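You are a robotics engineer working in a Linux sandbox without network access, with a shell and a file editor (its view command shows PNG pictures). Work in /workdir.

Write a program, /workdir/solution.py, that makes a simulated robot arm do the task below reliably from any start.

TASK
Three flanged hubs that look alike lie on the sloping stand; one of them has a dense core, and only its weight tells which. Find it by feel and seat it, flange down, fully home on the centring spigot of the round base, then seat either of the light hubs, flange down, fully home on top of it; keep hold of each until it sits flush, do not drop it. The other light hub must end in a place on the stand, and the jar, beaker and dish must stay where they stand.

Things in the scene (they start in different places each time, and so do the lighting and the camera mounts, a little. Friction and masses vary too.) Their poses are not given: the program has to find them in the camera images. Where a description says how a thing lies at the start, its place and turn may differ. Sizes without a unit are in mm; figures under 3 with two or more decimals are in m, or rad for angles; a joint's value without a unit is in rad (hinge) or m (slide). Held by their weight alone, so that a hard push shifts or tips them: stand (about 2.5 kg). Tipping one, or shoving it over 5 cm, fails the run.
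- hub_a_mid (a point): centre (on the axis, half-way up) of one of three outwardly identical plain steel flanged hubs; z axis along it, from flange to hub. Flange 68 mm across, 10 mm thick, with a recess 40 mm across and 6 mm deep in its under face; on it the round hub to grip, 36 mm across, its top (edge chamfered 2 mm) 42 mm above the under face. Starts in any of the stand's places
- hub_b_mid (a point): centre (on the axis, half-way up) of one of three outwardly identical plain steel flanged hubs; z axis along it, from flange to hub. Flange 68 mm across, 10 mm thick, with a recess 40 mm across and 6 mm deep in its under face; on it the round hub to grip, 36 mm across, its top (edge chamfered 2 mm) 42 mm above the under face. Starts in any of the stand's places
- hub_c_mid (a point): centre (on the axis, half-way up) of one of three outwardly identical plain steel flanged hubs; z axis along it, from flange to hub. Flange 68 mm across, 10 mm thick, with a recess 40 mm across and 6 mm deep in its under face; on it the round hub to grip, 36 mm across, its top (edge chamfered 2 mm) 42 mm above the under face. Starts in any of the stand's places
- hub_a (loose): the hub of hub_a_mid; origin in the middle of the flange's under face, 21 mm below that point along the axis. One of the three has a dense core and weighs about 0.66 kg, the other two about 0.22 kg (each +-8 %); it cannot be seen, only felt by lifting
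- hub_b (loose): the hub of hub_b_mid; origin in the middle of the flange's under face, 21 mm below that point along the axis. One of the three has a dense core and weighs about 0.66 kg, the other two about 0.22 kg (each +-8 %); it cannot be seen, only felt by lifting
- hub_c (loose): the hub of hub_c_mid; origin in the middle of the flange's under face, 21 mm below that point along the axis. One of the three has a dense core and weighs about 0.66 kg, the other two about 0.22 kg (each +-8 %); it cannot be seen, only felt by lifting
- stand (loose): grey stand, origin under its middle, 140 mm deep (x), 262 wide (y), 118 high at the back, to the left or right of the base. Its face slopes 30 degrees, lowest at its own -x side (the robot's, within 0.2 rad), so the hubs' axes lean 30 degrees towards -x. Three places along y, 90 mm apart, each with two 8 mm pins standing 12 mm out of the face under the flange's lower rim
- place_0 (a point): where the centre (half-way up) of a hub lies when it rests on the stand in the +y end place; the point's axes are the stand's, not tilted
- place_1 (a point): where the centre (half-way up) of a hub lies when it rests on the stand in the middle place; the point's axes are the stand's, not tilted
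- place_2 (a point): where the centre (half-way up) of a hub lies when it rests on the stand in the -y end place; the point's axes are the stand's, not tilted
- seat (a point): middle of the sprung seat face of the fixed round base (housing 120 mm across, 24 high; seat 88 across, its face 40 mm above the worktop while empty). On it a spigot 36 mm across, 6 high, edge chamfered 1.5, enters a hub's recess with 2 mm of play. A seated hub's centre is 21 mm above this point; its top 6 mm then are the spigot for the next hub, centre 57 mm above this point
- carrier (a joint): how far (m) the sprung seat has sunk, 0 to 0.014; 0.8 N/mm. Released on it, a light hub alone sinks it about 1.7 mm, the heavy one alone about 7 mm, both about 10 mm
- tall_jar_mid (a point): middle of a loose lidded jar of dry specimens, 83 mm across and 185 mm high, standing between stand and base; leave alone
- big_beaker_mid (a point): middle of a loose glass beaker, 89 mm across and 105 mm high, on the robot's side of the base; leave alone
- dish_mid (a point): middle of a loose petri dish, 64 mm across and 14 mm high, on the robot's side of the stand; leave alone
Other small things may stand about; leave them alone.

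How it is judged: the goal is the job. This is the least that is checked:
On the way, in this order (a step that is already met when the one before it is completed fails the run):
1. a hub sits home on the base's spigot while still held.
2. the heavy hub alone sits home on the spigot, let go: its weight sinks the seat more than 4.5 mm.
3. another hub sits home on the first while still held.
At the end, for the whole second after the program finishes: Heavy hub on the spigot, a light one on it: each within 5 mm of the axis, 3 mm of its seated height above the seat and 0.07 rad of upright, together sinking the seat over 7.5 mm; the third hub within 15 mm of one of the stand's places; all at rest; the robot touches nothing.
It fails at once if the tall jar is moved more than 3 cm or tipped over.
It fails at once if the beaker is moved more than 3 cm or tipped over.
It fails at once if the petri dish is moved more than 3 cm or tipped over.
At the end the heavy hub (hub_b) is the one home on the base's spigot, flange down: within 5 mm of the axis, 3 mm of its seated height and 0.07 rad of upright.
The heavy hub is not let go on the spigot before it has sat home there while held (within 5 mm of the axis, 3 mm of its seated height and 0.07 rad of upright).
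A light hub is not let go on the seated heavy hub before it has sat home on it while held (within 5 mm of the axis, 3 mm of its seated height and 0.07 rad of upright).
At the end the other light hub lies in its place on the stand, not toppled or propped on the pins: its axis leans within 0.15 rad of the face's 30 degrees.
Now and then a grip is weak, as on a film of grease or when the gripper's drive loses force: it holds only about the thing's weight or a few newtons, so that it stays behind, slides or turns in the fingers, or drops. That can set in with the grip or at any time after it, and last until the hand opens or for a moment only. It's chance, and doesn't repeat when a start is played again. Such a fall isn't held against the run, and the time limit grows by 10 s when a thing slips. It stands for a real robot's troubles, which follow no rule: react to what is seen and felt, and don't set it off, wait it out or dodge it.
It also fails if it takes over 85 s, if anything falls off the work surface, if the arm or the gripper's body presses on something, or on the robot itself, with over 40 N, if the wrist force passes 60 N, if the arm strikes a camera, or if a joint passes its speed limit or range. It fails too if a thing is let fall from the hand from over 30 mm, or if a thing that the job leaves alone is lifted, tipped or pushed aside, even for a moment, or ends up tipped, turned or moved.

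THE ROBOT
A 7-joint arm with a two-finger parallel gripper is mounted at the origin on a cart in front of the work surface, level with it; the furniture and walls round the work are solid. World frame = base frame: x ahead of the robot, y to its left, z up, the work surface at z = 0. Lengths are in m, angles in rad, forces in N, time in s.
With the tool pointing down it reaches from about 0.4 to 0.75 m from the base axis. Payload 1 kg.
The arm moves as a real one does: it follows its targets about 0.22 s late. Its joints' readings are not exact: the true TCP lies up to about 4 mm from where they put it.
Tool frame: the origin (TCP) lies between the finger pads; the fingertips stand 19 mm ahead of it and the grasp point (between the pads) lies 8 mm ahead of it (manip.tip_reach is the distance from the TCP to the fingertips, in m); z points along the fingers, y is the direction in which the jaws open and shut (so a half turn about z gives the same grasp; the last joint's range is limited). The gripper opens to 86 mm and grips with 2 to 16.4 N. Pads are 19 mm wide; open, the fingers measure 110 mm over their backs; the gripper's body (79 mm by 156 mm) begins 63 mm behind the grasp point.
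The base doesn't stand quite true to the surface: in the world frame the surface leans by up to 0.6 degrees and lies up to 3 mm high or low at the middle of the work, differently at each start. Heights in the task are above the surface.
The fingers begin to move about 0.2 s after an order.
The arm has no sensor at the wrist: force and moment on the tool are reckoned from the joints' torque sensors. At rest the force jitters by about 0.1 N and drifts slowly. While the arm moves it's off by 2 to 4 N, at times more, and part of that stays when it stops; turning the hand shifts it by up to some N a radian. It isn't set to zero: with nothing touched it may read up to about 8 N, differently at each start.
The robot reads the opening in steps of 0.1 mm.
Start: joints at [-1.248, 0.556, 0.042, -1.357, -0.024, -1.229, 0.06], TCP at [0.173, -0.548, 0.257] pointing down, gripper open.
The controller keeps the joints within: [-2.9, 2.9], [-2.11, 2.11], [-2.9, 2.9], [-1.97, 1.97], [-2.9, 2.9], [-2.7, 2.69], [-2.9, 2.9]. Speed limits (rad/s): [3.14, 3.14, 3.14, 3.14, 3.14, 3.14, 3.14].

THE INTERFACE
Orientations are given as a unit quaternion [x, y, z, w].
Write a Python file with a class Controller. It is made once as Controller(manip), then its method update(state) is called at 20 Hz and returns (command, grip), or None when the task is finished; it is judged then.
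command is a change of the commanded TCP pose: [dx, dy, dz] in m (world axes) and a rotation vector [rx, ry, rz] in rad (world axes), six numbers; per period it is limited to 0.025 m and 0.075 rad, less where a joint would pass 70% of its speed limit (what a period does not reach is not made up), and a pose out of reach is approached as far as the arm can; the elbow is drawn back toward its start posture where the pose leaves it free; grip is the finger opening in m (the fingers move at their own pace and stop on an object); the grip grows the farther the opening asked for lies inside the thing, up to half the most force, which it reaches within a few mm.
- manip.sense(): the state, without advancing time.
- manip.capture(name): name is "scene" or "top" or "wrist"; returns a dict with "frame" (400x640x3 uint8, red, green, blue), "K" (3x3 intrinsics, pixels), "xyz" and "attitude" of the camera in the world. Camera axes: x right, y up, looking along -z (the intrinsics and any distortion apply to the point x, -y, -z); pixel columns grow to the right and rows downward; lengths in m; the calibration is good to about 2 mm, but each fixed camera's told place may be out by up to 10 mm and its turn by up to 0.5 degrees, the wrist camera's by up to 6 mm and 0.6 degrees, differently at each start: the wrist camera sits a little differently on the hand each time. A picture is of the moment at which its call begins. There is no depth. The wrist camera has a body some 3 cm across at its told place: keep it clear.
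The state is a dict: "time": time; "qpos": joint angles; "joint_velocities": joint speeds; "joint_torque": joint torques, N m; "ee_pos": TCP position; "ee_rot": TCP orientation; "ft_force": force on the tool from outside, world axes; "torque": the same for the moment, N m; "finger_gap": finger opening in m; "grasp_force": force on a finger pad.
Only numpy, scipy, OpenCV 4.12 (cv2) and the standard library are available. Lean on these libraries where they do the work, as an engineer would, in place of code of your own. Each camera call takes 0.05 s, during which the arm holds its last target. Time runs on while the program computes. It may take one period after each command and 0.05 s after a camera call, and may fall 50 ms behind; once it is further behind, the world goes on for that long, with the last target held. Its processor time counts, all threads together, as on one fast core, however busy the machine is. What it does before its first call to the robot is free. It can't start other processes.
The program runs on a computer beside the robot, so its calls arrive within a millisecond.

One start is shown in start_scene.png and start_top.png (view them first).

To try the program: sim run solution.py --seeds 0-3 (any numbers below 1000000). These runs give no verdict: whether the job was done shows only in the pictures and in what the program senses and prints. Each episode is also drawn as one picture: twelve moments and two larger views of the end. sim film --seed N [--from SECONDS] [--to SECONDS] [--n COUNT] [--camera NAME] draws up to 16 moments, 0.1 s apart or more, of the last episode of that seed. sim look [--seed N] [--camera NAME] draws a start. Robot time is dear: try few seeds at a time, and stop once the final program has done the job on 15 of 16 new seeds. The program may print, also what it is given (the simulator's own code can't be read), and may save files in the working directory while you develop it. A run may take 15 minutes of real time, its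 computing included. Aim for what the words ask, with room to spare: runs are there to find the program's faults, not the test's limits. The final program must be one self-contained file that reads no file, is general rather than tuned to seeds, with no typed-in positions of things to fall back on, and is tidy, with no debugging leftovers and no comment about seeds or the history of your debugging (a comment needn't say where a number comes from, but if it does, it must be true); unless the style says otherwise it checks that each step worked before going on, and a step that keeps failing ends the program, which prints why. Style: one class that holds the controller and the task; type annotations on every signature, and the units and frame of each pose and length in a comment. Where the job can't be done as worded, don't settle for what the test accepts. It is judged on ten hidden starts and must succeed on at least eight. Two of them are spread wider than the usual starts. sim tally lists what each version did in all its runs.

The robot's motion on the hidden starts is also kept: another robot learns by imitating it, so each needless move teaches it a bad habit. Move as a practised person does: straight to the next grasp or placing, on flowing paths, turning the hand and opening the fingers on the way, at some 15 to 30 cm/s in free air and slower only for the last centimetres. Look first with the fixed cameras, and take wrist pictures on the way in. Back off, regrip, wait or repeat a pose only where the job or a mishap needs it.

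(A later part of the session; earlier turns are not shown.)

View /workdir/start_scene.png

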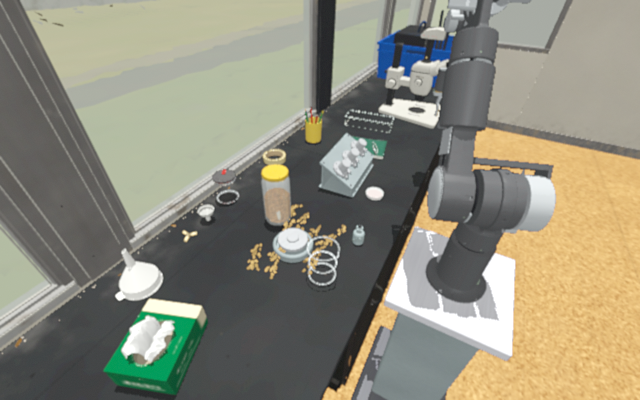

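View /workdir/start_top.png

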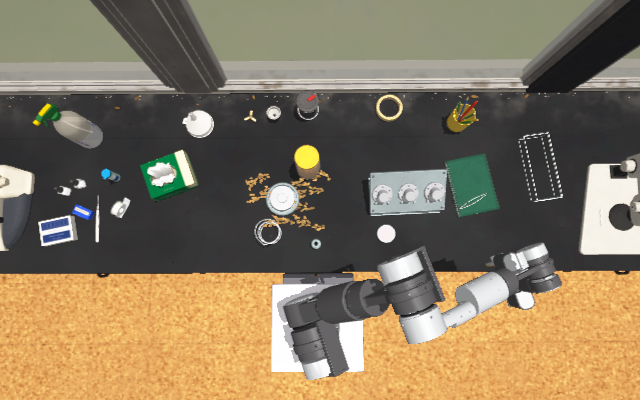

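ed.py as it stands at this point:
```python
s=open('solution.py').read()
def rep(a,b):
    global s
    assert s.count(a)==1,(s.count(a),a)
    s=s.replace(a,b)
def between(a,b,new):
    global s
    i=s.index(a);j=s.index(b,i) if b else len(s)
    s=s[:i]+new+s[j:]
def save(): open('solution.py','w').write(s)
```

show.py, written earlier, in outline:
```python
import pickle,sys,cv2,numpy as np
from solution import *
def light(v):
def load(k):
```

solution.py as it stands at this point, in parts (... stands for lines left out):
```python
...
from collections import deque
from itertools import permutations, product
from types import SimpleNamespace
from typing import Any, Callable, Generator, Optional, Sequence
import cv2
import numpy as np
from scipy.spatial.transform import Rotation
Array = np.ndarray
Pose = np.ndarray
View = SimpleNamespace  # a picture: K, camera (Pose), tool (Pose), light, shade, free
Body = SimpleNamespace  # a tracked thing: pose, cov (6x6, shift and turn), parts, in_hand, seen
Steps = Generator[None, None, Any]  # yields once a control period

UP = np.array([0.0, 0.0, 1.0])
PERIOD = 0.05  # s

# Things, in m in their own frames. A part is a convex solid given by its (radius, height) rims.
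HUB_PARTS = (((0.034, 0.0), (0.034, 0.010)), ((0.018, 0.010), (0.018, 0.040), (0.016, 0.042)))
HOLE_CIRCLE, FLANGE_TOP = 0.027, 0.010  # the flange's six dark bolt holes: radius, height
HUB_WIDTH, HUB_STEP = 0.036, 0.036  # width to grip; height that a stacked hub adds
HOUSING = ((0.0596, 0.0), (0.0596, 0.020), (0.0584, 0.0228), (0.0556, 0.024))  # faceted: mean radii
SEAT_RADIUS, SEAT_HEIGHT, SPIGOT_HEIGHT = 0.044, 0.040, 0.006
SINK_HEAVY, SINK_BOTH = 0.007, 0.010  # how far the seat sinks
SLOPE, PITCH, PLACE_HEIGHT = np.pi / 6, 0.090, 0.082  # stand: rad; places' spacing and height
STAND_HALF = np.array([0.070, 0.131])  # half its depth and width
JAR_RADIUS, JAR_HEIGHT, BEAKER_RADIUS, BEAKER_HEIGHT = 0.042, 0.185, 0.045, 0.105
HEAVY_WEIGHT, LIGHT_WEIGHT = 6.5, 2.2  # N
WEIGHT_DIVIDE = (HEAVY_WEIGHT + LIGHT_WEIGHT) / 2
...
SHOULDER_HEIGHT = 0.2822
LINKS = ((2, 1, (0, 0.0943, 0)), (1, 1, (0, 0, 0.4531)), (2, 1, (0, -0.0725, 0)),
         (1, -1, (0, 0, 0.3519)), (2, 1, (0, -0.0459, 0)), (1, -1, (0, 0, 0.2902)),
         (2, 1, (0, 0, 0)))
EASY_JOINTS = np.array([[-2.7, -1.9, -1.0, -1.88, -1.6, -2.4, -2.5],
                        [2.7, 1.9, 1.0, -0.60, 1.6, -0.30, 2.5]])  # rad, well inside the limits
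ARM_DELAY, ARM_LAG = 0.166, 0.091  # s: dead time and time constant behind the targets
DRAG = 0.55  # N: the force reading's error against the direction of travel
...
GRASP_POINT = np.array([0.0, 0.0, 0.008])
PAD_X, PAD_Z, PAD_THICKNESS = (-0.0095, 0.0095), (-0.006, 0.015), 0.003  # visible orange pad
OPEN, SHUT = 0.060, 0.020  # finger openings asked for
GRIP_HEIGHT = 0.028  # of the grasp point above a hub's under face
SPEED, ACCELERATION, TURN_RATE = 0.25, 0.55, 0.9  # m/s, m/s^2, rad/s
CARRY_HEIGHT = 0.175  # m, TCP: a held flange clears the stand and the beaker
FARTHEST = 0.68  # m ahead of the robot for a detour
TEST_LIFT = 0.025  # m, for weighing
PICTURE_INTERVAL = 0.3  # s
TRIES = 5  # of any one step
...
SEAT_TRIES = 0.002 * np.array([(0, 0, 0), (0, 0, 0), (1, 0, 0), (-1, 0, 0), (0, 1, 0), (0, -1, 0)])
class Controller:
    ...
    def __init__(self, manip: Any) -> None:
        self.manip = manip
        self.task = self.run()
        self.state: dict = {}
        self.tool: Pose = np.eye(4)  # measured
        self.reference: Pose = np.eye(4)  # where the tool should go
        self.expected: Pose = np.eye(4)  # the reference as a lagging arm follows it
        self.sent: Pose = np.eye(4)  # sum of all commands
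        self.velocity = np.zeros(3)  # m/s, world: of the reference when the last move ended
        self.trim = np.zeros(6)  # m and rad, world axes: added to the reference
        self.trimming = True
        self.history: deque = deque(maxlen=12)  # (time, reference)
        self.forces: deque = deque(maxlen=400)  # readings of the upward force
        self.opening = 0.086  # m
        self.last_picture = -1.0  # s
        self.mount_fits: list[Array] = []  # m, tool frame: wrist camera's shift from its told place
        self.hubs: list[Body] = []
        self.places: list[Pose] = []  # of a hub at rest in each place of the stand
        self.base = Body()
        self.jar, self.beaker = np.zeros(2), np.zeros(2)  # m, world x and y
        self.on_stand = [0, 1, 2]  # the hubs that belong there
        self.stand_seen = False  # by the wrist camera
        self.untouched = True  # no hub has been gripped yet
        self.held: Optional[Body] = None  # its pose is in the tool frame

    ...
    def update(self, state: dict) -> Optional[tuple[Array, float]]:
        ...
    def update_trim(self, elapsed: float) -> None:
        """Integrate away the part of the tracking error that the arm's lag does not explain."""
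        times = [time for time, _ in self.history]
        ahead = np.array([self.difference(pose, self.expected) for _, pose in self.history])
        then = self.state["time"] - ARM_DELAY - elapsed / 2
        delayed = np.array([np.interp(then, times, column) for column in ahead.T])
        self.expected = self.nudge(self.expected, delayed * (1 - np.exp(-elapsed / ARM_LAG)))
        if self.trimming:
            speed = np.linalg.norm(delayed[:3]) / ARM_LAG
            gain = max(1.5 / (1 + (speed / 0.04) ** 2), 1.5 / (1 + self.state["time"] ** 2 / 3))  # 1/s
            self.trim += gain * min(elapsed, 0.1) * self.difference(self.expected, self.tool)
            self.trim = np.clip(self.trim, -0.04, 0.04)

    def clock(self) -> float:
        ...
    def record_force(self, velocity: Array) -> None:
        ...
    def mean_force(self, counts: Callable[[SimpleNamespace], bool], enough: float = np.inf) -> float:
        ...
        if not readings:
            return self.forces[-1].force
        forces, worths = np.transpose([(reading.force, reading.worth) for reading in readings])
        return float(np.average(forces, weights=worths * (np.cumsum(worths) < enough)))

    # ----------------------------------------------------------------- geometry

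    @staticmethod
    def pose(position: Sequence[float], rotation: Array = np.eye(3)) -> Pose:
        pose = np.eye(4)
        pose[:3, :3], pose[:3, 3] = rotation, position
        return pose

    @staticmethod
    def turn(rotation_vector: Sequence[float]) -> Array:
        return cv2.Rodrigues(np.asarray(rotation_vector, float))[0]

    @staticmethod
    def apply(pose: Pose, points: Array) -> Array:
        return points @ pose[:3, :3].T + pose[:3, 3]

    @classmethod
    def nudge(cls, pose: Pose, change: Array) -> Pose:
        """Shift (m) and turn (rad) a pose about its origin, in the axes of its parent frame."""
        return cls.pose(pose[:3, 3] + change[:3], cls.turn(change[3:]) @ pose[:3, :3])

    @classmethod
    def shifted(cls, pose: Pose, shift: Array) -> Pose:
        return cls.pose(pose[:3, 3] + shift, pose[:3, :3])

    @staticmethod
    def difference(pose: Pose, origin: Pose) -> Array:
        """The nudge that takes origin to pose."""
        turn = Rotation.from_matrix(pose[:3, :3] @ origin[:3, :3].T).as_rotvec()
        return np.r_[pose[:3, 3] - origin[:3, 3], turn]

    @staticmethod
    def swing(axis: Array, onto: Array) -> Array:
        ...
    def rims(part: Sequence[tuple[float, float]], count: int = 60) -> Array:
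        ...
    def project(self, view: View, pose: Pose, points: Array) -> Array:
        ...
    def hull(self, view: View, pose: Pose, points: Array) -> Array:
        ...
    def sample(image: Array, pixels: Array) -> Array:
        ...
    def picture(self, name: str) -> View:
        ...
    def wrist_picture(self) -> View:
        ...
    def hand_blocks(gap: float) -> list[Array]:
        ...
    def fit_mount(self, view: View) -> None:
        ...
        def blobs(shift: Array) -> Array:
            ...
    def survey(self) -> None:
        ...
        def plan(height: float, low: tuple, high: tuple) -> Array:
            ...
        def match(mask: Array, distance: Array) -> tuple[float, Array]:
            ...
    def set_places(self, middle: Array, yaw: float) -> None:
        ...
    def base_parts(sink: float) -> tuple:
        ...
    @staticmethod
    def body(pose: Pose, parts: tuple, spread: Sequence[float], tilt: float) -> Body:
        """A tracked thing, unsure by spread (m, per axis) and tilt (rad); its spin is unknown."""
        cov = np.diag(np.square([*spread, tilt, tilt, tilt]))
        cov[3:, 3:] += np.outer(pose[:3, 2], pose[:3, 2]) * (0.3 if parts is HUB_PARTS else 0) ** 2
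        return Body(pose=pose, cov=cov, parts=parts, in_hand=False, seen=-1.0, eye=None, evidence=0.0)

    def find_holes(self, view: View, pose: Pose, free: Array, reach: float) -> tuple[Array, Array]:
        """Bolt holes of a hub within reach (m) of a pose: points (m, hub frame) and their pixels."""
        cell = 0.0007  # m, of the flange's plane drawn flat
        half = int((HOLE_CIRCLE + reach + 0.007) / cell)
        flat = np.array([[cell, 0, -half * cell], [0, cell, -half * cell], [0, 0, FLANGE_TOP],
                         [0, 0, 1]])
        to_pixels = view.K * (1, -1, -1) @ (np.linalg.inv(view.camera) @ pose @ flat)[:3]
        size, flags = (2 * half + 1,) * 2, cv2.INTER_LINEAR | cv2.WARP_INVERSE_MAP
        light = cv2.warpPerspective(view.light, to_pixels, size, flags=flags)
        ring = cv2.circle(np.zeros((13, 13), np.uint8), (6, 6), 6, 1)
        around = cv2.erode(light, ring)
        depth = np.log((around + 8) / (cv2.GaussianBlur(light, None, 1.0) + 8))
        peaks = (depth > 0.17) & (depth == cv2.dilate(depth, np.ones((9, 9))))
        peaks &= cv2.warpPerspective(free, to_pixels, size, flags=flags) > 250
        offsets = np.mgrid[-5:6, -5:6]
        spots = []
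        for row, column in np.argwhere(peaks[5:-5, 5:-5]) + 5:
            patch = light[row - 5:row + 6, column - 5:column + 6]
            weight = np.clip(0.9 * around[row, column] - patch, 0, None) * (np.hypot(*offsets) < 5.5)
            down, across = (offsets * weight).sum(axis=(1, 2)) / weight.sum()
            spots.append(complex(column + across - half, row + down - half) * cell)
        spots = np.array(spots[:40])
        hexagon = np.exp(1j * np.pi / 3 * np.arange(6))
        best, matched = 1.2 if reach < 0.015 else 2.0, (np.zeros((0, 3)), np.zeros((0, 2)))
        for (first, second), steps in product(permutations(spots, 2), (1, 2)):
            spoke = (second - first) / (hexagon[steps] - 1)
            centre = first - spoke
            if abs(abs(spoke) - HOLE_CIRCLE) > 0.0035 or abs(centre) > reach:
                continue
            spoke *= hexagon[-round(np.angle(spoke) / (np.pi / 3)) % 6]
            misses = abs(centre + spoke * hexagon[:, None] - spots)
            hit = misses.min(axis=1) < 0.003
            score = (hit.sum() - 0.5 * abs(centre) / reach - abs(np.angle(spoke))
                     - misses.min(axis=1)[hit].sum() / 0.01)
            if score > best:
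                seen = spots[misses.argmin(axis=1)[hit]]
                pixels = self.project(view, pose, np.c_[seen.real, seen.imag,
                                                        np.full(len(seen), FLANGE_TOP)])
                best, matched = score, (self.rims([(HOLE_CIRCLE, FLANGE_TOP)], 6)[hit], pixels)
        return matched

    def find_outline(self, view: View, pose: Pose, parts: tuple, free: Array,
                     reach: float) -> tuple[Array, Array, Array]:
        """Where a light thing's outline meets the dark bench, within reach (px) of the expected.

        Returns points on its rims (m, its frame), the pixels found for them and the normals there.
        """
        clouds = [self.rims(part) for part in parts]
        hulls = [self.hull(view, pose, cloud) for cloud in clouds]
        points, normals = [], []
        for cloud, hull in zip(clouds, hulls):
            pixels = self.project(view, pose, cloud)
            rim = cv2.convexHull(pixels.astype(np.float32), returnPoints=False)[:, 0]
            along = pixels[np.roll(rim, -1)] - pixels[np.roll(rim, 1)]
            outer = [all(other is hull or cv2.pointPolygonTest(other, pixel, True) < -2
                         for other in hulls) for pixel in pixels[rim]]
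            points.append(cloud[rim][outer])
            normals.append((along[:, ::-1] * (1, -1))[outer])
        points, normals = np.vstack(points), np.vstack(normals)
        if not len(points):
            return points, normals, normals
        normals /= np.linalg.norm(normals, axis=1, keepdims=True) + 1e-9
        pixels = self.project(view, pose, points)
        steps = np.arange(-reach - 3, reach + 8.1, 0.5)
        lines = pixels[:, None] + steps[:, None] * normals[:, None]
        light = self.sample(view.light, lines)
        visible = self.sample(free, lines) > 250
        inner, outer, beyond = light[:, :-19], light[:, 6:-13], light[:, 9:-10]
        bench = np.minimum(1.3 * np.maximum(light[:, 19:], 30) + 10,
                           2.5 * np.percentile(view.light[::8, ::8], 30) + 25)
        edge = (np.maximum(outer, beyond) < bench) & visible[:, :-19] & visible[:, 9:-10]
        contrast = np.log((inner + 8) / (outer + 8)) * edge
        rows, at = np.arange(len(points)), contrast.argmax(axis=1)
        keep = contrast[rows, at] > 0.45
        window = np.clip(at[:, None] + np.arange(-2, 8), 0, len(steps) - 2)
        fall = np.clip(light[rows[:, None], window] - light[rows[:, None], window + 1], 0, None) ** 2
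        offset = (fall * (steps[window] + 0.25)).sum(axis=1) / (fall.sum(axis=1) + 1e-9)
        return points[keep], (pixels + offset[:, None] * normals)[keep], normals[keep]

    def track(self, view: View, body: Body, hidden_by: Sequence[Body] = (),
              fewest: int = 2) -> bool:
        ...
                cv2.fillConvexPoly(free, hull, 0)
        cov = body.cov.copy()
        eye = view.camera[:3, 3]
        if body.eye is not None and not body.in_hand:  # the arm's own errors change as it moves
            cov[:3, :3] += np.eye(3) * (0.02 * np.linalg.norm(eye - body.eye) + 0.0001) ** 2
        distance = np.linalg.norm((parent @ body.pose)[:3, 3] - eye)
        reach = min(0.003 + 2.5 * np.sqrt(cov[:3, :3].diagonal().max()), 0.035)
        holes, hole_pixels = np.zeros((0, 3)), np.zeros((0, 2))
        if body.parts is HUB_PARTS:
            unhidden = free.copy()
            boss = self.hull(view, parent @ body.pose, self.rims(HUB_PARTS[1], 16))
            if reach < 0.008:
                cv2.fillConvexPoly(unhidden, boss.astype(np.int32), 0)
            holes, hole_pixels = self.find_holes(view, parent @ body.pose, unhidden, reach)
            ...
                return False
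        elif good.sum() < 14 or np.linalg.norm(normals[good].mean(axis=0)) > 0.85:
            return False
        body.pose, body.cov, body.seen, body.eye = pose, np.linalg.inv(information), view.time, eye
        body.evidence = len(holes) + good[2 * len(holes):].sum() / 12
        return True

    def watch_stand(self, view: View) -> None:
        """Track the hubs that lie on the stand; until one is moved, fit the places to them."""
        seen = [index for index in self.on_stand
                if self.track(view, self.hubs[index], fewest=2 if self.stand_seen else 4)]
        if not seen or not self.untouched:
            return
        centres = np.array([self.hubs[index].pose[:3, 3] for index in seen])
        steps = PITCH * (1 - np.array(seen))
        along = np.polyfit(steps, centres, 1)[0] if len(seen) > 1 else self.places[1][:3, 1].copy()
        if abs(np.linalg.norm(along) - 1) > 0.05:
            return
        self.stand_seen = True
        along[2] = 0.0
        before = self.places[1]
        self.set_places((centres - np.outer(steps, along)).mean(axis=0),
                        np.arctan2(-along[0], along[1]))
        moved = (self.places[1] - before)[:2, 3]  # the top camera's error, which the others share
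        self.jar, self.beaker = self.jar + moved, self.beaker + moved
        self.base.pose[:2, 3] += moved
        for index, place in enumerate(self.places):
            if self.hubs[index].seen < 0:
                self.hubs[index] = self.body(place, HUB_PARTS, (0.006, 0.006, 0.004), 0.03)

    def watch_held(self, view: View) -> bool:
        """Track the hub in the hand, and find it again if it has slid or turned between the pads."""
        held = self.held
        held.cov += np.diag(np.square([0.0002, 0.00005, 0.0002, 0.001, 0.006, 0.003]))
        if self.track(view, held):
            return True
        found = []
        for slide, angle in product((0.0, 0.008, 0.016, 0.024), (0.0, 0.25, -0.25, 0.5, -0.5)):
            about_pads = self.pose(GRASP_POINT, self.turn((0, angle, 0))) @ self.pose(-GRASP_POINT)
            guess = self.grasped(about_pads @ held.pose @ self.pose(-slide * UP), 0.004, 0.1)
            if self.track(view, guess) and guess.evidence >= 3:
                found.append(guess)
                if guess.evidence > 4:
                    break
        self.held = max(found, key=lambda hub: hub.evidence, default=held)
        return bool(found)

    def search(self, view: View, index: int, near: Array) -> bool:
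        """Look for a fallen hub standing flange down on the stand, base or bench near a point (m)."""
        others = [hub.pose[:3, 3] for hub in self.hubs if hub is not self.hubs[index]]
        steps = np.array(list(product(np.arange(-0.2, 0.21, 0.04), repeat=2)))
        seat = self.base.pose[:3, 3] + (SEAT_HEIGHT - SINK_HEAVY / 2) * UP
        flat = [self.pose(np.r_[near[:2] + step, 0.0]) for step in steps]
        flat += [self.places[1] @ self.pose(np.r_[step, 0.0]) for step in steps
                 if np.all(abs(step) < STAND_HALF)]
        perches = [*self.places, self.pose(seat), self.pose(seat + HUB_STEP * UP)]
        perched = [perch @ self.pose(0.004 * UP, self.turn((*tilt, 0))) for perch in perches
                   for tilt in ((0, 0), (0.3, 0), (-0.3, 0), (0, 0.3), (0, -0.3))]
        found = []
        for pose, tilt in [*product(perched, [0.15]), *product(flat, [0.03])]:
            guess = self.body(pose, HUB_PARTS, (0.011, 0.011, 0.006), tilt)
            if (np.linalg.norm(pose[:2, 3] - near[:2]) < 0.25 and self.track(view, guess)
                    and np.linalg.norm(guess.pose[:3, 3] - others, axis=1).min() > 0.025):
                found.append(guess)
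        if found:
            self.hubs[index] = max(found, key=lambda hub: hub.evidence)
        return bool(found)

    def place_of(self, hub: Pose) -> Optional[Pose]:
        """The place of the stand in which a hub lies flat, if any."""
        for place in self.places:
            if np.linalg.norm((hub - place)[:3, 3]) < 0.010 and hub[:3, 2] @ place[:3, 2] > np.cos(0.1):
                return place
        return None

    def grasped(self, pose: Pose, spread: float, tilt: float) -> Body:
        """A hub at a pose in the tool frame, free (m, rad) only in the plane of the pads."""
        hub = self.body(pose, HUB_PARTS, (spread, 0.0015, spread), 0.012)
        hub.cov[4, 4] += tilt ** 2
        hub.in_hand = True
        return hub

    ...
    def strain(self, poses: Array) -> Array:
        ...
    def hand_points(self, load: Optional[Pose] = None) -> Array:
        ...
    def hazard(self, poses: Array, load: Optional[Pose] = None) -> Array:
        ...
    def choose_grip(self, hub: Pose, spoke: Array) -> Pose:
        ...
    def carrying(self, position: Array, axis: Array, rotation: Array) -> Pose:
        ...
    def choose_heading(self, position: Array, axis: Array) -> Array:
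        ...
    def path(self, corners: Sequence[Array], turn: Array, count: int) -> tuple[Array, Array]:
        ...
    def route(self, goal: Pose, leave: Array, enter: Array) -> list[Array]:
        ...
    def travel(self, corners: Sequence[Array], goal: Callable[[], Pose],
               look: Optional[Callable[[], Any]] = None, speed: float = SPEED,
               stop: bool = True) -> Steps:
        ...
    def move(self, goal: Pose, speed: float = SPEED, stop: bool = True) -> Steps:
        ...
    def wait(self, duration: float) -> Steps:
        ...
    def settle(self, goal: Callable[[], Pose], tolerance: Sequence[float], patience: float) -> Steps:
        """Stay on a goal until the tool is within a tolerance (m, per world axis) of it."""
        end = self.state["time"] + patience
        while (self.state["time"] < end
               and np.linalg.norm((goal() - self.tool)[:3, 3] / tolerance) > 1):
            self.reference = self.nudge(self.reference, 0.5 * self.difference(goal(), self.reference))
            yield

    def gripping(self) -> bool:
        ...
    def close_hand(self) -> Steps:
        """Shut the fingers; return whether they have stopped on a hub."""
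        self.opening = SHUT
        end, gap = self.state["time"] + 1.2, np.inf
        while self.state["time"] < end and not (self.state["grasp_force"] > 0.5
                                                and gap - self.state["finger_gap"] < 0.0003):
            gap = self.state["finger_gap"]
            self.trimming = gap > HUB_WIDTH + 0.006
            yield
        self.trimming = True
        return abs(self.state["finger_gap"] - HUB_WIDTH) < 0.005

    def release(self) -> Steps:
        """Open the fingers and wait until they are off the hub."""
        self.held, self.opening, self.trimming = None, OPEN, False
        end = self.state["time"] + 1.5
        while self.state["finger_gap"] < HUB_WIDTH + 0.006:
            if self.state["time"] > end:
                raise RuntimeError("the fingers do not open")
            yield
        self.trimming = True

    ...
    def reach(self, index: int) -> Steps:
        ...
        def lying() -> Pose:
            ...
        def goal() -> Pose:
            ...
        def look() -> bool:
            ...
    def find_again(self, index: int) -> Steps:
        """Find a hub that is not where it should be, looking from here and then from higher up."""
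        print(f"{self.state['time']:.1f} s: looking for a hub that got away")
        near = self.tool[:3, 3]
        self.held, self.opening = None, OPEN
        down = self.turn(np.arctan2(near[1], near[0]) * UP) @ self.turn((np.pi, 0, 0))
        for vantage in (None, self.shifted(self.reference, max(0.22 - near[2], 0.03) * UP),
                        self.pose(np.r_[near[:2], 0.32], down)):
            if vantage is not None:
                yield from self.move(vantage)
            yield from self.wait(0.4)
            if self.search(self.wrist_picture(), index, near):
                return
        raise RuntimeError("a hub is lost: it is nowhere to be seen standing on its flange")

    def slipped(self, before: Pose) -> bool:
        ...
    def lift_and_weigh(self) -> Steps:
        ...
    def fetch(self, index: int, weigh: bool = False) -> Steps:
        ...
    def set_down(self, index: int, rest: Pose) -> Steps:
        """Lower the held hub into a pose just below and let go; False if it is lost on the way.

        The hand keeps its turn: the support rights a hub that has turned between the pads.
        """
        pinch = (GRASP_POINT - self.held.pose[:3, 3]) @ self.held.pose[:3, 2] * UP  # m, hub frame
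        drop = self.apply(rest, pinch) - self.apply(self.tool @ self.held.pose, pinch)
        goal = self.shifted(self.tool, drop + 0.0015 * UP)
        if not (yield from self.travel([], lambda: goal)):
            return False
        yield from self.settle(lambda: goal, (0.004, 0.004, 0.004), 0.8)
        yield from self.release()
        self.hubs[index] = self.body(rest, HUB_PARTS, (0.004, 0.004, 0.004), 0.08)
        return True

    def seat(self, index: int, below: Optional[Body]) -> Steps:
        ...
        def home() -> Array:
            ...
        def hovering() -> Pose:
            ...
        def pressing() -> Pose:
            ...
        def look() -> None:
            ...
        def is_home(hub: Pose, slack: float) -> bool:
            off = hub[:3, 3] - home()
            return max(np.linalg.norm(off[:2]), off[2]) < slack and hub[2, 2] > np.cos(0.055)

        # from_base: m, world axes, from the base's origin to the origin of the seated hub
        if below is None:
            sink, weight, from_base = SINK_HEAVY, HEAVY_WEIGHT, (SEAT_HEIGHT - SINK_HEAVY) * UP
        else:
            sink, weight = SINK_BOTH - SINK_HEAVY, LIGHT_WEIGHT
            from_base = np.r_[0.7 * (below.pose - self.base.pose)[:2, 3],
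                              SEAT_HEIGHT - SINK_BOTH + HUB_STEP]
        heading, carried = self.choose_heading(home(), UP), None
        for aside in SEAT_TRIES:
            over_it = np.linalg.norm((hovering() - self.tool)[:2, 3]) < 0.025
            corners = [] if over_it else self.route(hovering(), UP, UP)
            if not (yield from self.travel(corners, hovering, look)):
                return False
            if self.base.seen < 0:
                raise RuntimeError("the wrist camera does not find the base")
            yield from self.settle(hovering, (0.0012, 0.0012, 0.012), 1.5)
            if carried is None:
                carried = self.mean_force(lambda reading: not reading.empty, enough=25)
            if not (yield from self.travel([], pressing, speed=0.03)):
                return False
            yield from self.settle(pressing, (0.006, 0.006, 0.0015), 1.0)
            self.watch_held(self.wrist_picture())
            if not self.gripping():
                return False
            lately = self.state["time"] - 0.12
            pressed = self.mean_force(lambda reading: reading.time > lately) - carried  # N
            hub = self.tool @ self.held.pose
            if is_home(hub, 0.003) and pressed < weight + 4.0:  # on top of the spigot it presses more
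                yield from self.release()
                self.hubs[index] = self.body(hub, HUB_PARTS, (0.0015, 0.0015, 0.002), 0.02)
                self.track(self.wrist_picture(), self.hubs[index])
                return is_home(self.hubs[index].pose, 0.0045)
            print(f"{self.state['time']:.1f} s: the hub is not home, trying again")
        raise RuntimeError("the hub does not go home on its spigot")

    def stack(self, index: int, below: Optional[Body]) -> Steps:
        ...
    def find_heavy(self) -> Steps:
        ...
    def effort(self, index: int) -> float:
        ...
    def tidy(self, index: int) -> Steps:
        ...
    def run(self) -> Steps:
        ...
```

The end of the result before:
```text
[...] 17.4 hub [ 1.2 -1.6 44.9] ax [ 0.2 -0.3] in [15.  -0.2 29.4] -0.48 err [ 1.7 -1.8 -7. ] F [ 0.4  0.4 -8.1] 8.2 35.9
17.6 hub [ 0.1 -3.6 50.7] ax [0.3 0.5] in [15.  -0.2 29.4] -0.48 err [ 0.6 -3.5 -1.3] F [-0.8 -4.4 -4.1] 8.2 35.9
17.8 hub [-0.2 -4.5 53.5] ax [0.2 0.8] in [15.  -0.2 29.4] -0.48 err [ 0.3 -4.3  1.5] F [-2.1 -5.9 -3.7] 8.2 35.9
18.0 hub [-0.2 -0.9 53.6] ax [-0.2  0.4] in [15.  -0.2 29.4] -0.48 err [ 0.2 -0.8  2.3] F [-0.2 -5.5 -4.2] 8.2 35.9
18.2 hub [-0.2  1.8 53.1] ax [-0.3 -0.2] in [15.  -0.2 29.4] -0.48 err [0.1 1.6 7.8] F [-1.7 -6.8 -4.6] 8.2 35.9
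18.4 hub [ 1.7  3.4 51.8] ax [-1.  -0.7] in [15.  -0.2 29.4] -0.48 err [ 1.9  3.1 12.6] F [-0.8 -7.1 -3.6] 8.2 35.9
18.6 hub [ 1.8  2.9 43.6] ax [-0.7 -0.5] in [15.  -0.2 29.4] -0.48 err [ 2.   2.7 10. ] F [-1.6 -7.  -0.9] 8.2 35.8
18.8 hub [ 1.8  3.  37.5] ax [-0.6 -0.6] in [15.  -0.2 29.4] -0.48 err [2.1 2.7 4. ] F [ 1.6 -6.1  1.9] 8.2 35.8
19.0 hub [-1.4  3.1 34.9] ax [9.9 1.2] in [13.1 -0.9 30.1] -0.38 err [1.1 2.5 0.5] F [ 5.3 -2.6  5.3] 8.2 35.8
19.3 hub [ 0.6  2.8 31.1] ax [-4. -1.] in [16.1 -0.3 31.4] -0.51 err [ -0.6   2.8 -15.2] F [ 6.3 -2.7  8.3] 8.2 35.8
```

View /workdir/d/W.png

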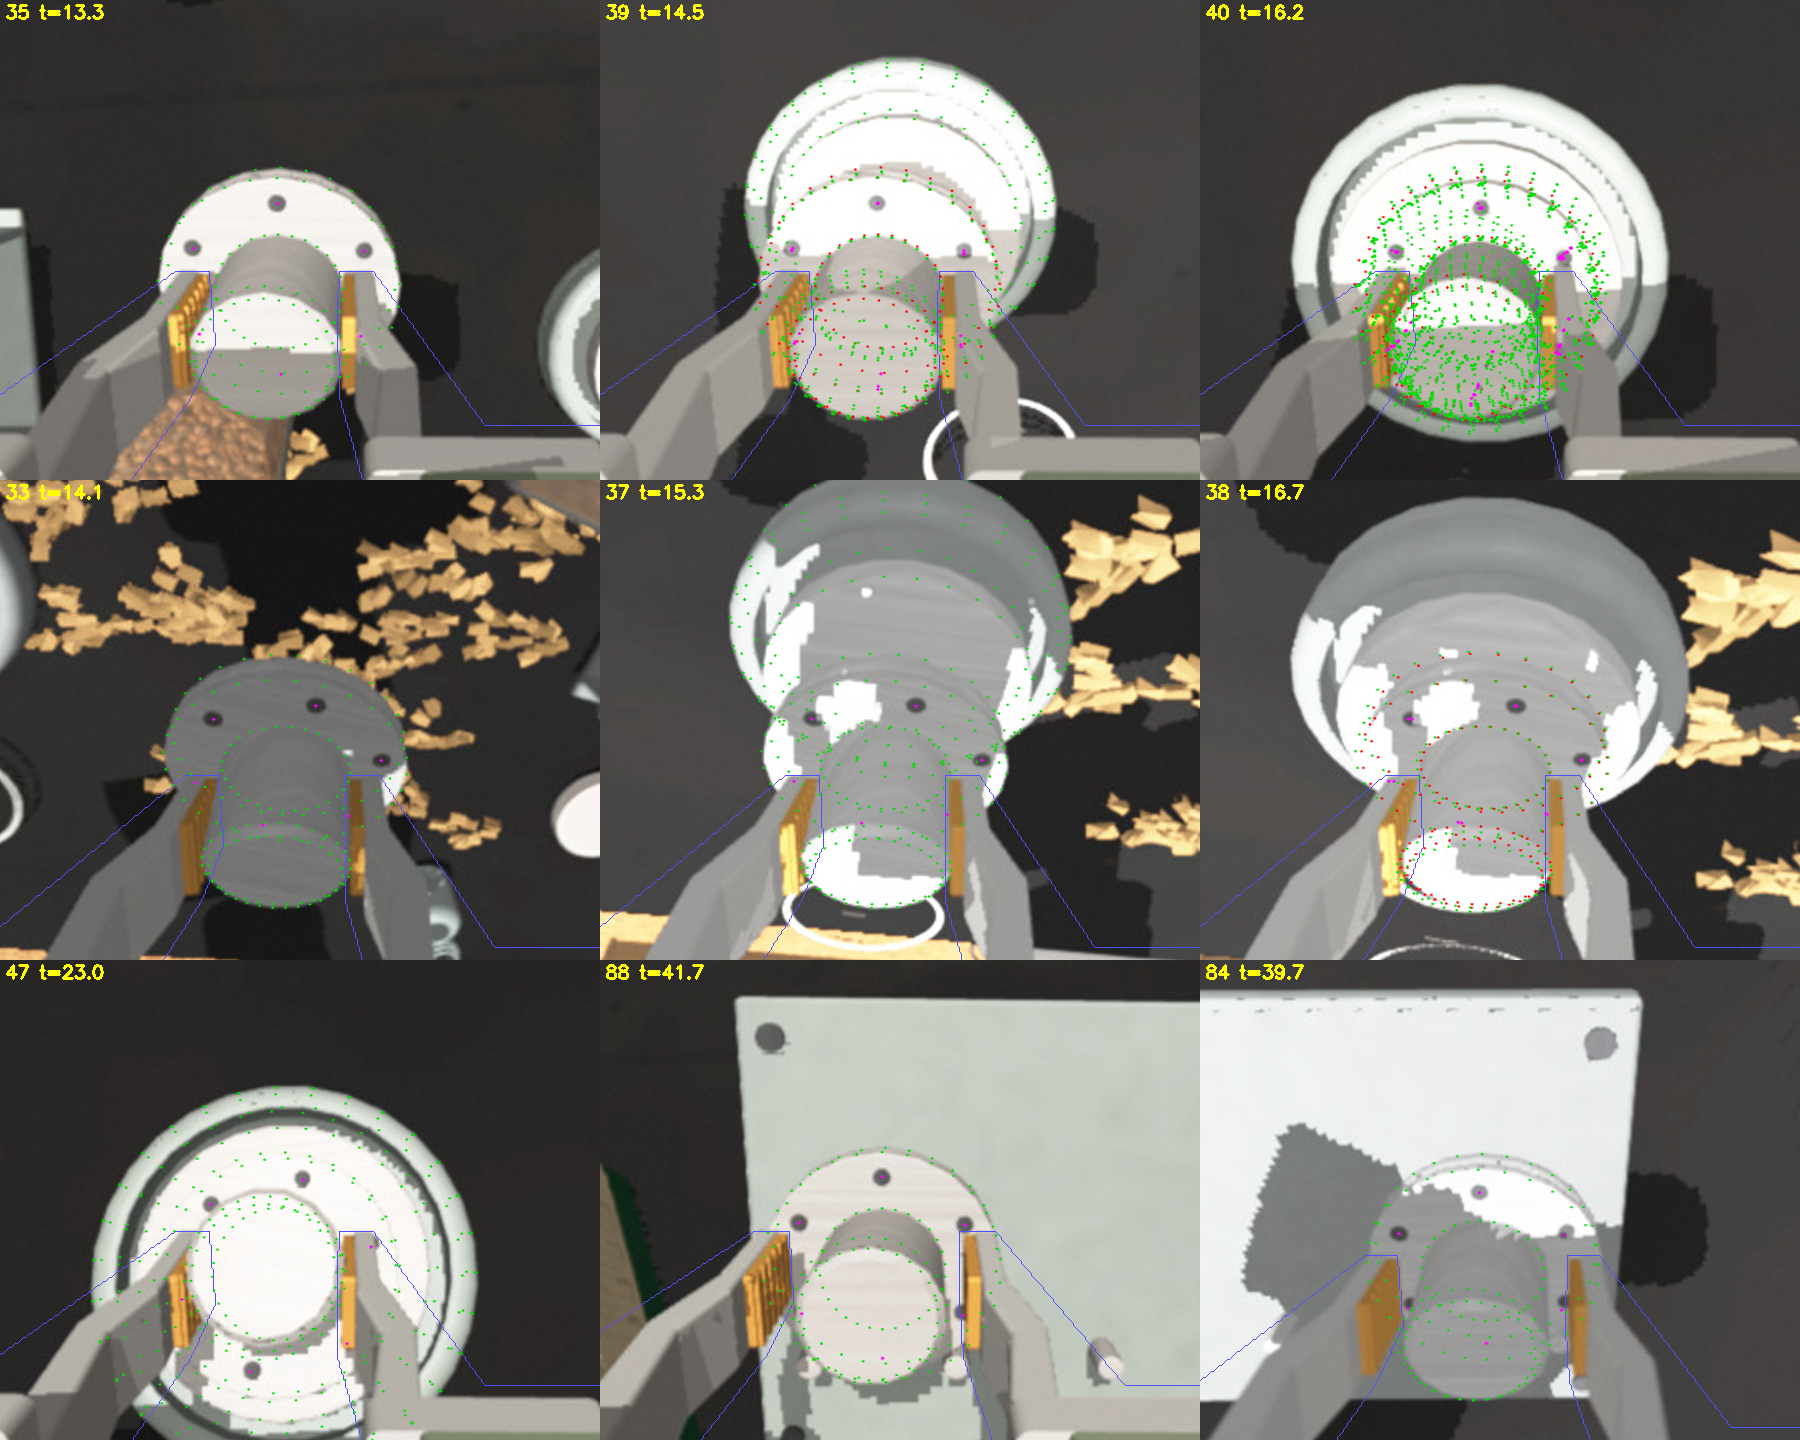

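```bash
cd /workdir; python3 - <<'E'
from ed import *
between("    def find_holes","    def find_outline",'''    def dark_spots(self, view: View, pose: Pose, free: Array, reach: float) -> tuple[Array, Array]:
        """Hole-sized dark spots in the plane of a hub's flange, up to reach (m) beyond its holes.

        Returns their places (x + iy in m, hub frame) and how uneven the light round each is.
        """
        cell = 0.0007  # m, of the plane drawn flat
        half = int((HOLE_CIRCLE + reach + 0.007) / cell)
        flat = np.array([[cell, 0, -half * cell], [0, cell, -half * cell], [0, 0, FLANGE_TOP],
                         [0, 0, 1]])
        to_pixels = view.K * (1, -1, -1) @ (np.linalg.inv(view.camera) @ pose @ flat)[:3]
        size, flags = (2 * half + 1,) * 2, cv2.INTER_LINEAR | cv2.WARP_INVERSE_MAP
        light = cv2.warpPerspective(view.light, to_pixels, size, flags=flags)
        ring = cv2.circle(np.zeros((13, 13), np.uint8), (6, 6), 6, 1)
        around = cv2.erode(light, ring)
        depth = np.log((around + 8) / (cv2.GaussianBlur(light, None, 1.0) + 8))
        peaks = (depth > 0.17) & (depth == cv2.dilate(depth, np.ones((9, 9))))
        peaks &= cv2.warpPerspective(free, to_pixels, size, flags=flags) > 250
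        offsets = np.mgrid[-6:7, -6:7]
        spots, uneven = [], []
        for row, column in np.argwhere(peaks[6:-6, 6:-6])[:40] + 6:
            patch, level = light[row - 6:row + 7, column - 6:column + 7], around[row, column]
            weight = (0.9 * level - patch).clip(0) * (np.hypot(*offsets) < 5.5)
            down, across = (offsets * weight).sum(axis=(1, 2)) / (weight.sum() + 1e-9)
            spots.append(complex(column + across - half, row + down - half) * cell)
            uneven.append(np.log(patch[ring > 0].max() / level))
        return np.array(spots), np.array(uneven)

    def find_holes(self, view: View, pose: Pose, free: Array,
                   reach: float) -> tuple[Array, Array, Array]:
        """Bolt holes of a hub within reach (m) of a pose.

        Returns them (m, hub frame), their pixels, and their noise (px), more at a shadow's edge.
        """
        spots, uneven = self.dark_spots(view, pose, free, reach)
        hexagon = np.exp(1j * np.pi / 3 * np.arange(6))
        best, hits, chosen = 1.2 if reach < 0.015 else 2.0, np.zeros(6, bool), np.zeros(0, int)
        for (first, second), steps in product(permutations(spots, 2), (1, 2)):
            spoke = (second - first) / (hexagon[steps] - 1)
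            centre = first - spoke
            if abs(abs(spoke) - HOLE_CIRCLE) > 0.0035 or abs(centre) > reach:
                continue
            spoke *= hexagon[-round(np.angle(spoke) / (np.pi / 3)) % 6]
            misses = abs(centre + spoke * hexagon[:, None] - spots)
            hit = misses.min(axis=1) < 0.003
            score = (hit.sum() - 0.5 * abs(centre) / reach - abs(np.angle(spoke))
                     - misses.min(axis=1)[hit].sum() / 0.01)
            if score > best:
                best, hits, chosen = score, hit, misses.argmin(axis=1)[hit]
        seen = np.c_[spots[chosen].real, spots[chosen].imag, np.full(len(chosen), FLANGE_TOP)]
        return (self.rims([(HOLE_CIRCLE, FLANGE_TOP)], 6)[hits], self.project(view, pose, seen),
                0.3 + 2.5 * (uneven[chosen] - 0.1).clip(0, 0.5))

''')
between("        holes, hole_pixels = np.zeros((0, 3))","    def watch_stand",'''        holes, hole_pixels, hole_noise = np.zeros((0, 3)), np.zeros((0, 2)), np.zeros(0)
        if body.parts is HUB_PARTS:
            holes, hole_pixels, hole_noise = self.find_holes(view, parent @ body.pose, free, reach)
            if len(holes) < fewest:
                return False
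            widths = (0.0, 3.0)  # px to search for the outline: the holes alone come first
        else:
            widths = (max(round(reach / distance * view.K[0, 0]), 4), 5.0, 3.0)
        prior, pose = np.linalg.inv(cov), body.pose
        for width in widths:
            points, pixels = np.tile(holes, (2, 1)), np.tile(hole_pixels, (2, 1))
            normals, noise = np.repeat(np.eye(2), len(holes), axis=0), np.tile(hole_noise, 2)
            if width:
                outline = self.find_outline(view, parent @ pose, body.parts, free, width)
                points, pixels, normals = map(np.vstack, zip((points, pixels, normals), outline))
                noise = np.r_[noise, np.full(len(outline[0]), 1.2)]
            if len(points) < 4:
                return False
            for share in (1.0, 0.5, 0.25, 0.12):
                tolerance = 0.7 + share * (width + 2) if width else 2 * noise + 300 * share ** 4  # px
                now = self.project(view, parent @ pose, points)
                slopes = np.transpose([
                    ((self.project(view, parent @ self.nudge(pose, 1e-5 * axis), points) - now)
                     * normals).sum(axis=1) / 1e-5 for axis in np.eye(6)])
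                miss = ((pixels - now) * normals).sum(axis=1)
                weight = 1 / (noise * (1 + (miss / tolerance) ** 2)) ** 2
                information = prior + slopes.T * weight @ slopes
                pull = slopes.T @ (weight * miss) - prior @ self.difference(pose, body.pose)
                pose = self.nudge(pose, np.linalg.solve(information, pull))
        good_holes = (np.hypot(*miss[:2 * len(holes)].reshape(2, -1)) < 1.2 + hole_noise).sum()
        good_edges = normals[2 * len(holes):][abs(miss[2 * len(holes):]) < 1.2]
        if len(holes):
            if good_holes < max(fewest, len(holes) - 1):
                return False
        elif len(good_edges) < 14 or np.linalg.norm(good_edges.mean(axis=0)) > 0.85:
            return False
        change = self.difference(pose, body.pose)
        body.pose, body.cov, body.seen, body.eye = pose, np.linalg.inv(information), view.time, eye
        body.evidence = good_holes + len(good_edges) / 12 - change @ prior @ change / 10
        return True

''')
between("    def watch_held","    def search",'''    def watch_held(self, view: View) -> None:
        """Track the hub in the hand, and find it again if it has slid or turned between the pads."""
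        held, down = self.held, -view.tool[2, :3]
        held.cov += self.slip_cov(held.pose, down, 0.0002, 0.005)
        best = SimpleNamespace(**vars(held))
        score = best.evidence + 1.0 if self.track(view, best) else 0.0  # most likely it has not moved
        if score < 2.0:
            for slide, angle in product((0.0, 0.008, 0.016, 0.024), (0.0, 0.25, -0.25, 0.5, -0.5)):
                about_pads = self.pose(GRASP_POINT + slide * down, self.turn((0, angle, 0)))
                guess = self.grasped(about_pads @ self.pose(-GRASP_POINT) @ held.pose, 0.004, 0.12)
                if self.track(view, guess) and guess.evidence - abs(angle) > max(score, 2.2):
                    best, score = guess, guess.evidence - abs(angle)
        self.held = best

''')
between("    def grasped(","    # ---",'''    @staticmethod
    def slip_cov(pose: Pose, down: Array, slide: float, turn: float) -> Array:
        """Covariance of a held hub's pose from sliding (m) and turning (rad) between the pads.

        The pose and the direction down are in the tool frame.
        """
        jaws = np.array([0.0, 1.0, 0.0])
        ways = np.array([np.r_[down * (1, 0, 1), 0, 0, 0] * slide,
                         np.r_[np.cross(jaws, pose[:3, 3] - GRASP_POINT), jaws] * turn,
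                         np.r_[0, 0, 0, pose[:3, 2]] * turn / 2])
        return ways.T @ ways + np.diag(np.square([slide / 3, slide / 5, slide / 3] + [turn / 8] * 3))

    def grasped(self, pose: Pose, slide: float, turn: float) -> Body:
        """A held hub at a pose in the tool frame, which may have slid (m) and turned (rad)."""
        hub = self.body(pose, HUB_PARTS, (0.0007, 0.001, 0.0007), 0.008)
        hub.cov += self.slip_cov(pose, -self.tool[2, :3], slide, turn)
        hub.in_hand = True
        return hub

''')
rep("place[:3, 2] > np.cos(0.1)","place[:3, 2] > np.cos(0.13)")
rep("(0.004, 0.004, 0.004), 0.08)","(0.004, 0.004, 0.004), 0.06)")
# trim and retry
rep("        self.trimming = True\n        self.history","        self.trimming = ALL_AXES  # which parts of the trim may change\n        self.history")
rep("PERIOD = 0.05  # s\n","ALL_AXES, HEIGHT_ONLY, NO_AXES = np.ones(6), np.eye(6)[2], np.zeros(6)\nPERIOD = 0.05  # s\n")
between("        if self.trimming:","    def clock",'''        speed = np.linalg.norm(delayed[:3]) / ARM_LAG
        gain = 1.5 / (1 + min((speed / 0.04) ** 2, self.state["time"] ** 2 / 3))  # 1/s
        error = self.difference(self.expected, self.tool) * self.trimming
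        self.trim = (self.trim + gain * min(elapsed, 0.1) * error).clip(-0.04, 0.04)

''')
rep('''        """Integrate away the part of the tracking error that the arm's lag does not explain."""''','''        """Integrate away the part of the tracking error that the arm's lag does not explain.

        The first seconds find the standing offset; after them only slow motion counts.
        """''')
rep("self.trimming = gap > HUB_WIDTH + 0.006","self.trimming = ALL_AXES if gap > HUB_WIDTH + 0.006 else NO_AXES")
rep("None, OPEN, False","None, OPEN, NO_AXES")
import ed
ed.s=ed.s.replace("        self.trimming = True\n","        self.trimming = ALL_AXES\n")
rep("""            if not (yield from self.travel([], pressing, speed=0.03)):
                return False
""","""            self.trimming = HEIGHT_ONLY  # the spigot guides the hub from here on
            yield from self.travel([], pressing, speed=0.03)
""")
rep("""trying again")
""","""trying again")
            yield from self.move(self.shifted(self.reference, (sink + SPIGOT_HEIGHT + 0.01) * UP))
            self.trimming = ALL_AXES
""")
rep("self.held, self.opening = None, OPEN\n","self.held, self.opening, self.trimming = None, OPEN, ALL_AXES\n")
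rep("""        while (self.state["time"] < end
               and np.linalg.norm((goal() - self.tool)[:3, 3] / tolerance) > 1):""","""        scale = np.r_[tolerance, 0.04, 0.04, 0.1]  # m and rad
        while self.state["time"] < end and np.linalg.norm(self.difference(goal(), self.tool) / scale) > 1:""")
save()
E
cat > rh.py <<'E'
from show import *
import glob,time
np.set_printoptions(precision=1,suppress=True,linewidth=170)
for k in sys.argv[1:]:
    d=load(k);c=Controller(None);first={}
    for t in d['TR']:
        if t[1].in_hand: first.setdefault(t[0],t[1])
    runs=[]
    for i in sorted(first):
        if not runs or i!=runs[-1][-1]+1: runs.append([])
        runs[-1].append(i)
    for r in runs:
        P=[];n=0;c.tool=d['V'][r[0]].tool;c.held=c.grasped(first[r[0]].pose,.001,.02);ev=[]
        for i in r:
            v=d['V'][i];c.tool=v.tool
            if v.gap<.0345: continue
            c.watch_held(v);P.append(np.r_[1000*c.held.pose[:3,3],1000*np.arctan2(c.held.pose[0,2],-c.held.pose[2,2])]);n+=c.held.seen!=v.time
        P=np.array(P)
        if len(P)>2 or np.ptp(P,axis=0)[:3].max()>1.5: print(k,'t %.1f'%d['V'][r[0]].time,len(P),'unseen',n,'ptp',np.ptp(P,axis=0),'last-median',P[-1]-np.median(P,0))
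E
python3 rh.py 4 5 6 7 8 9 10 11 12 13 14 15 16 17 18
```

```text
4 t 6.0 2 unseen 0 ptp [ 2.9  0.   5.3 17.2] last-median [ 1.5 -0.   2.7 -8.6]
4 t 36.1 14 unseen 0 ptp [ 0.7  0.5  0.7 32.4] last-median [ 0.2 -0.1 -0.2 -3.3]
4 t 46.2 14 unseen 0 ptp [ 1.2  0.1  0.6 53.1] last-median [-0.1  0.  -0.1  3.8]
5 t 11.5 12 unseen 0 ptp [ 1.5  0.2  0.9 51. ] last-median [-0.2  0.1 -0.4  1.2]
5 t 20.6 13 unseen 0 ptp [ 0.5  0.1  0.5 15.9] last-median [0.  0.1 0.1 1.7]
6 t 8.7 14 unseen 0 ptp [ 1.6  0.1  1.5 61.2] last-median [-0.4  0.1 -0.5 12.8]
6 t 18.7 14 unseen 0 ptp [ 0.7  0.2  0.9 22.9] last-median [-0.   0.  -0.   3.2]
7 t 3.7 14 unseen 0 ptp [ 1.9  0.1  0.6 61.1] last-median [ 0.  -0.1 -0.   0. ]
7 t 13.5 11 unseen 0 ptp [ 0.7  0.2  0.2 36.7] last-median [-0.   0.  -0.2  0.1]
8 t 5.9 11 unseen 1 ptp [ 1.5  0.4  1.1 45.3] last-median [ 0.  -0.2  0.6  0. ]
8 t 12.7 10 unseen 0 ptp [ 0.3  0.1  0.5 18.1] last-median [-0.2  0.  -0.3  4.3]
8 t 21.6 14 unseen 0 ptp [ 0.8  0.1  0.8 28.1] last-median [ 0.1  0.  -0.2 -0.4]
9 t 12.2 6 unseen 1 ptp [1.5 0.1 2.  9.7] last-median [-0.1  0.   0.1  2.9]
9 t 17.9 2 unseen 0 ptp [ 0.2  0.  20.  21.9] last-median [-0.1  0.  10.  10.9]
9 t 20.5 11 unseen 0 ptp [ 0.4  0.1  0.7 31.5] last-median [-0.2  0.  -0.2  4.5]
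9 t 30.4 13 unseen 0 ptp [ 3.2  0.1  1.3 96.9] last-median [  0.3   0.   -0.1 -16.2]
10 t 15.0 14 unseen 0 ptp [ 0.8  0.2  1.4 21.2] last-median [ 0.2  0.  -0.4 -5.6]
10 t 24.9 10 unseen 1 ptp [ 1.4  0.7  1.2 58. ] last-median [-0.4 -0.4  0.9 12.1]
10 t 31.1 9 unseen 0 ptp [ 0.6  0.1  0.2 15.2] last-median [  0.2   0.   -0.1 -11.4]
11 t 10.2 2 unseen 0 ptp [  5.2   0.1   4.3 146.3] last-median [-2.6 -0.   2.2 73.2]
11 t 13.0 13 unseen 0 ptp [ 1.8  0.2  1.4 54. ] last-median [-0.3  0.1 -0.2  6.4]
11 t 22.8 8 unseen 1 ptp [ 0.3  0.1  0.8 15.1] last-median [-0. -0. -0. 11.]
11 t 28.7 10 unseen 0 ptp [ 0.4  0.1  0.4 14.5] last-median [ 0.1  0.   0.  -3.5]
12 t 11.7 5 unseen 1 ptp [ 0.2  0.1  0.8 11. ] last-median [ 0.1  0.   0.1 -4.1]
12 t 16.3 14 unseen 0 ptp [ 0.5  0.3  0.7 32.4] last-median [-0.  -0.  -0.2  1.1]
12 t 26.6 15 unseen 0 ptp [ 0.5  0.2  0.4 14.2] last-median [ 0.1  0.  -0.1 -7.5]
13 t 10.4 5 unseen 0 ptp [ 10.8   1.2   0.2 622.8] last-median [   9.8   -1.2   -0.1 -601.8]
13 t 15.2 14 unseen 0 ptp [ 0.7  0.2  0.6 25.9] last-median [-0.1 -0.  -0.1  1.3]
13 t 25.0 13 unseen 0 ptp [ 1.1  0.2  1.1 37.5] last-median [-0.2  0.  -0.1  4.7]
14 t 12.6 3 unseen 0 ptp [ 3.4  0.4 13.3 16. ] last-median [-3.1  0.4 12.9 -4.6]
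14 t 16.5 12 unseen 0 ptp [ 0.7  0.3  1.9 19.5] last-median [-0.  -0.1  0.1  1.6]
14 t 25.1 11 unseen 0 ptp [ 0.9  0.3  0.5 29.3] last-median [ 0.  -0.1  0.3 -1.2]
15 t 6.0 5 unseen 1 ptp [0.2 0.  0.5 4.8] last-median [-0.  0.  0.  2.]
15 t 10.8 2 unseen 0 ptp [ 4.6  0.4 16.2  2.6] last-median [-2.3 -0.2  8.1 -1.3]
15 t 13.4 16 unseen 0 ptp [ 1.   0.6  1.6 37.1] last-median [ 0.1  0.  -0.3 -3.9]
15 t 23.1 12 unseen 0 ptp [ 0.6  0.1  0.8 24.2] last-median [-0.1  0.   0.1 11.4]
16 t 5.7 16 unseen 0 ptp [ 11.    0.2   6.2 304.5] last-median [-0.4 -0.  -0.3 19.4]
16 t 15.6 11 unseen 0 ptp [ 0.5  0.2  0.9 18.3] last-median [-0.1  0.   0.4  2.6]
17 t 10.7 21 unseen 1 ptp [ 11.5   0.4   8.1 538.7] last-median [ -5.6  -0.1  -3.  454.2]
17 t 30.2 12 unseen 0 ptp [ 0.7  0.1  0.5 30.5] last-median [-0.1  0.1 -0.   2.3]
18 t 11.8 18 unseen 0 ptp [  5.5   0.6   1.7 100.3] last-median [  4.9  -0.5  -0.6 -81.8]
18 t 27.9 12 unseen 0 ptp [ 1.2  0.2  0.4 39. ] last-median [-0.   0.1 -0.1  3. ]
```

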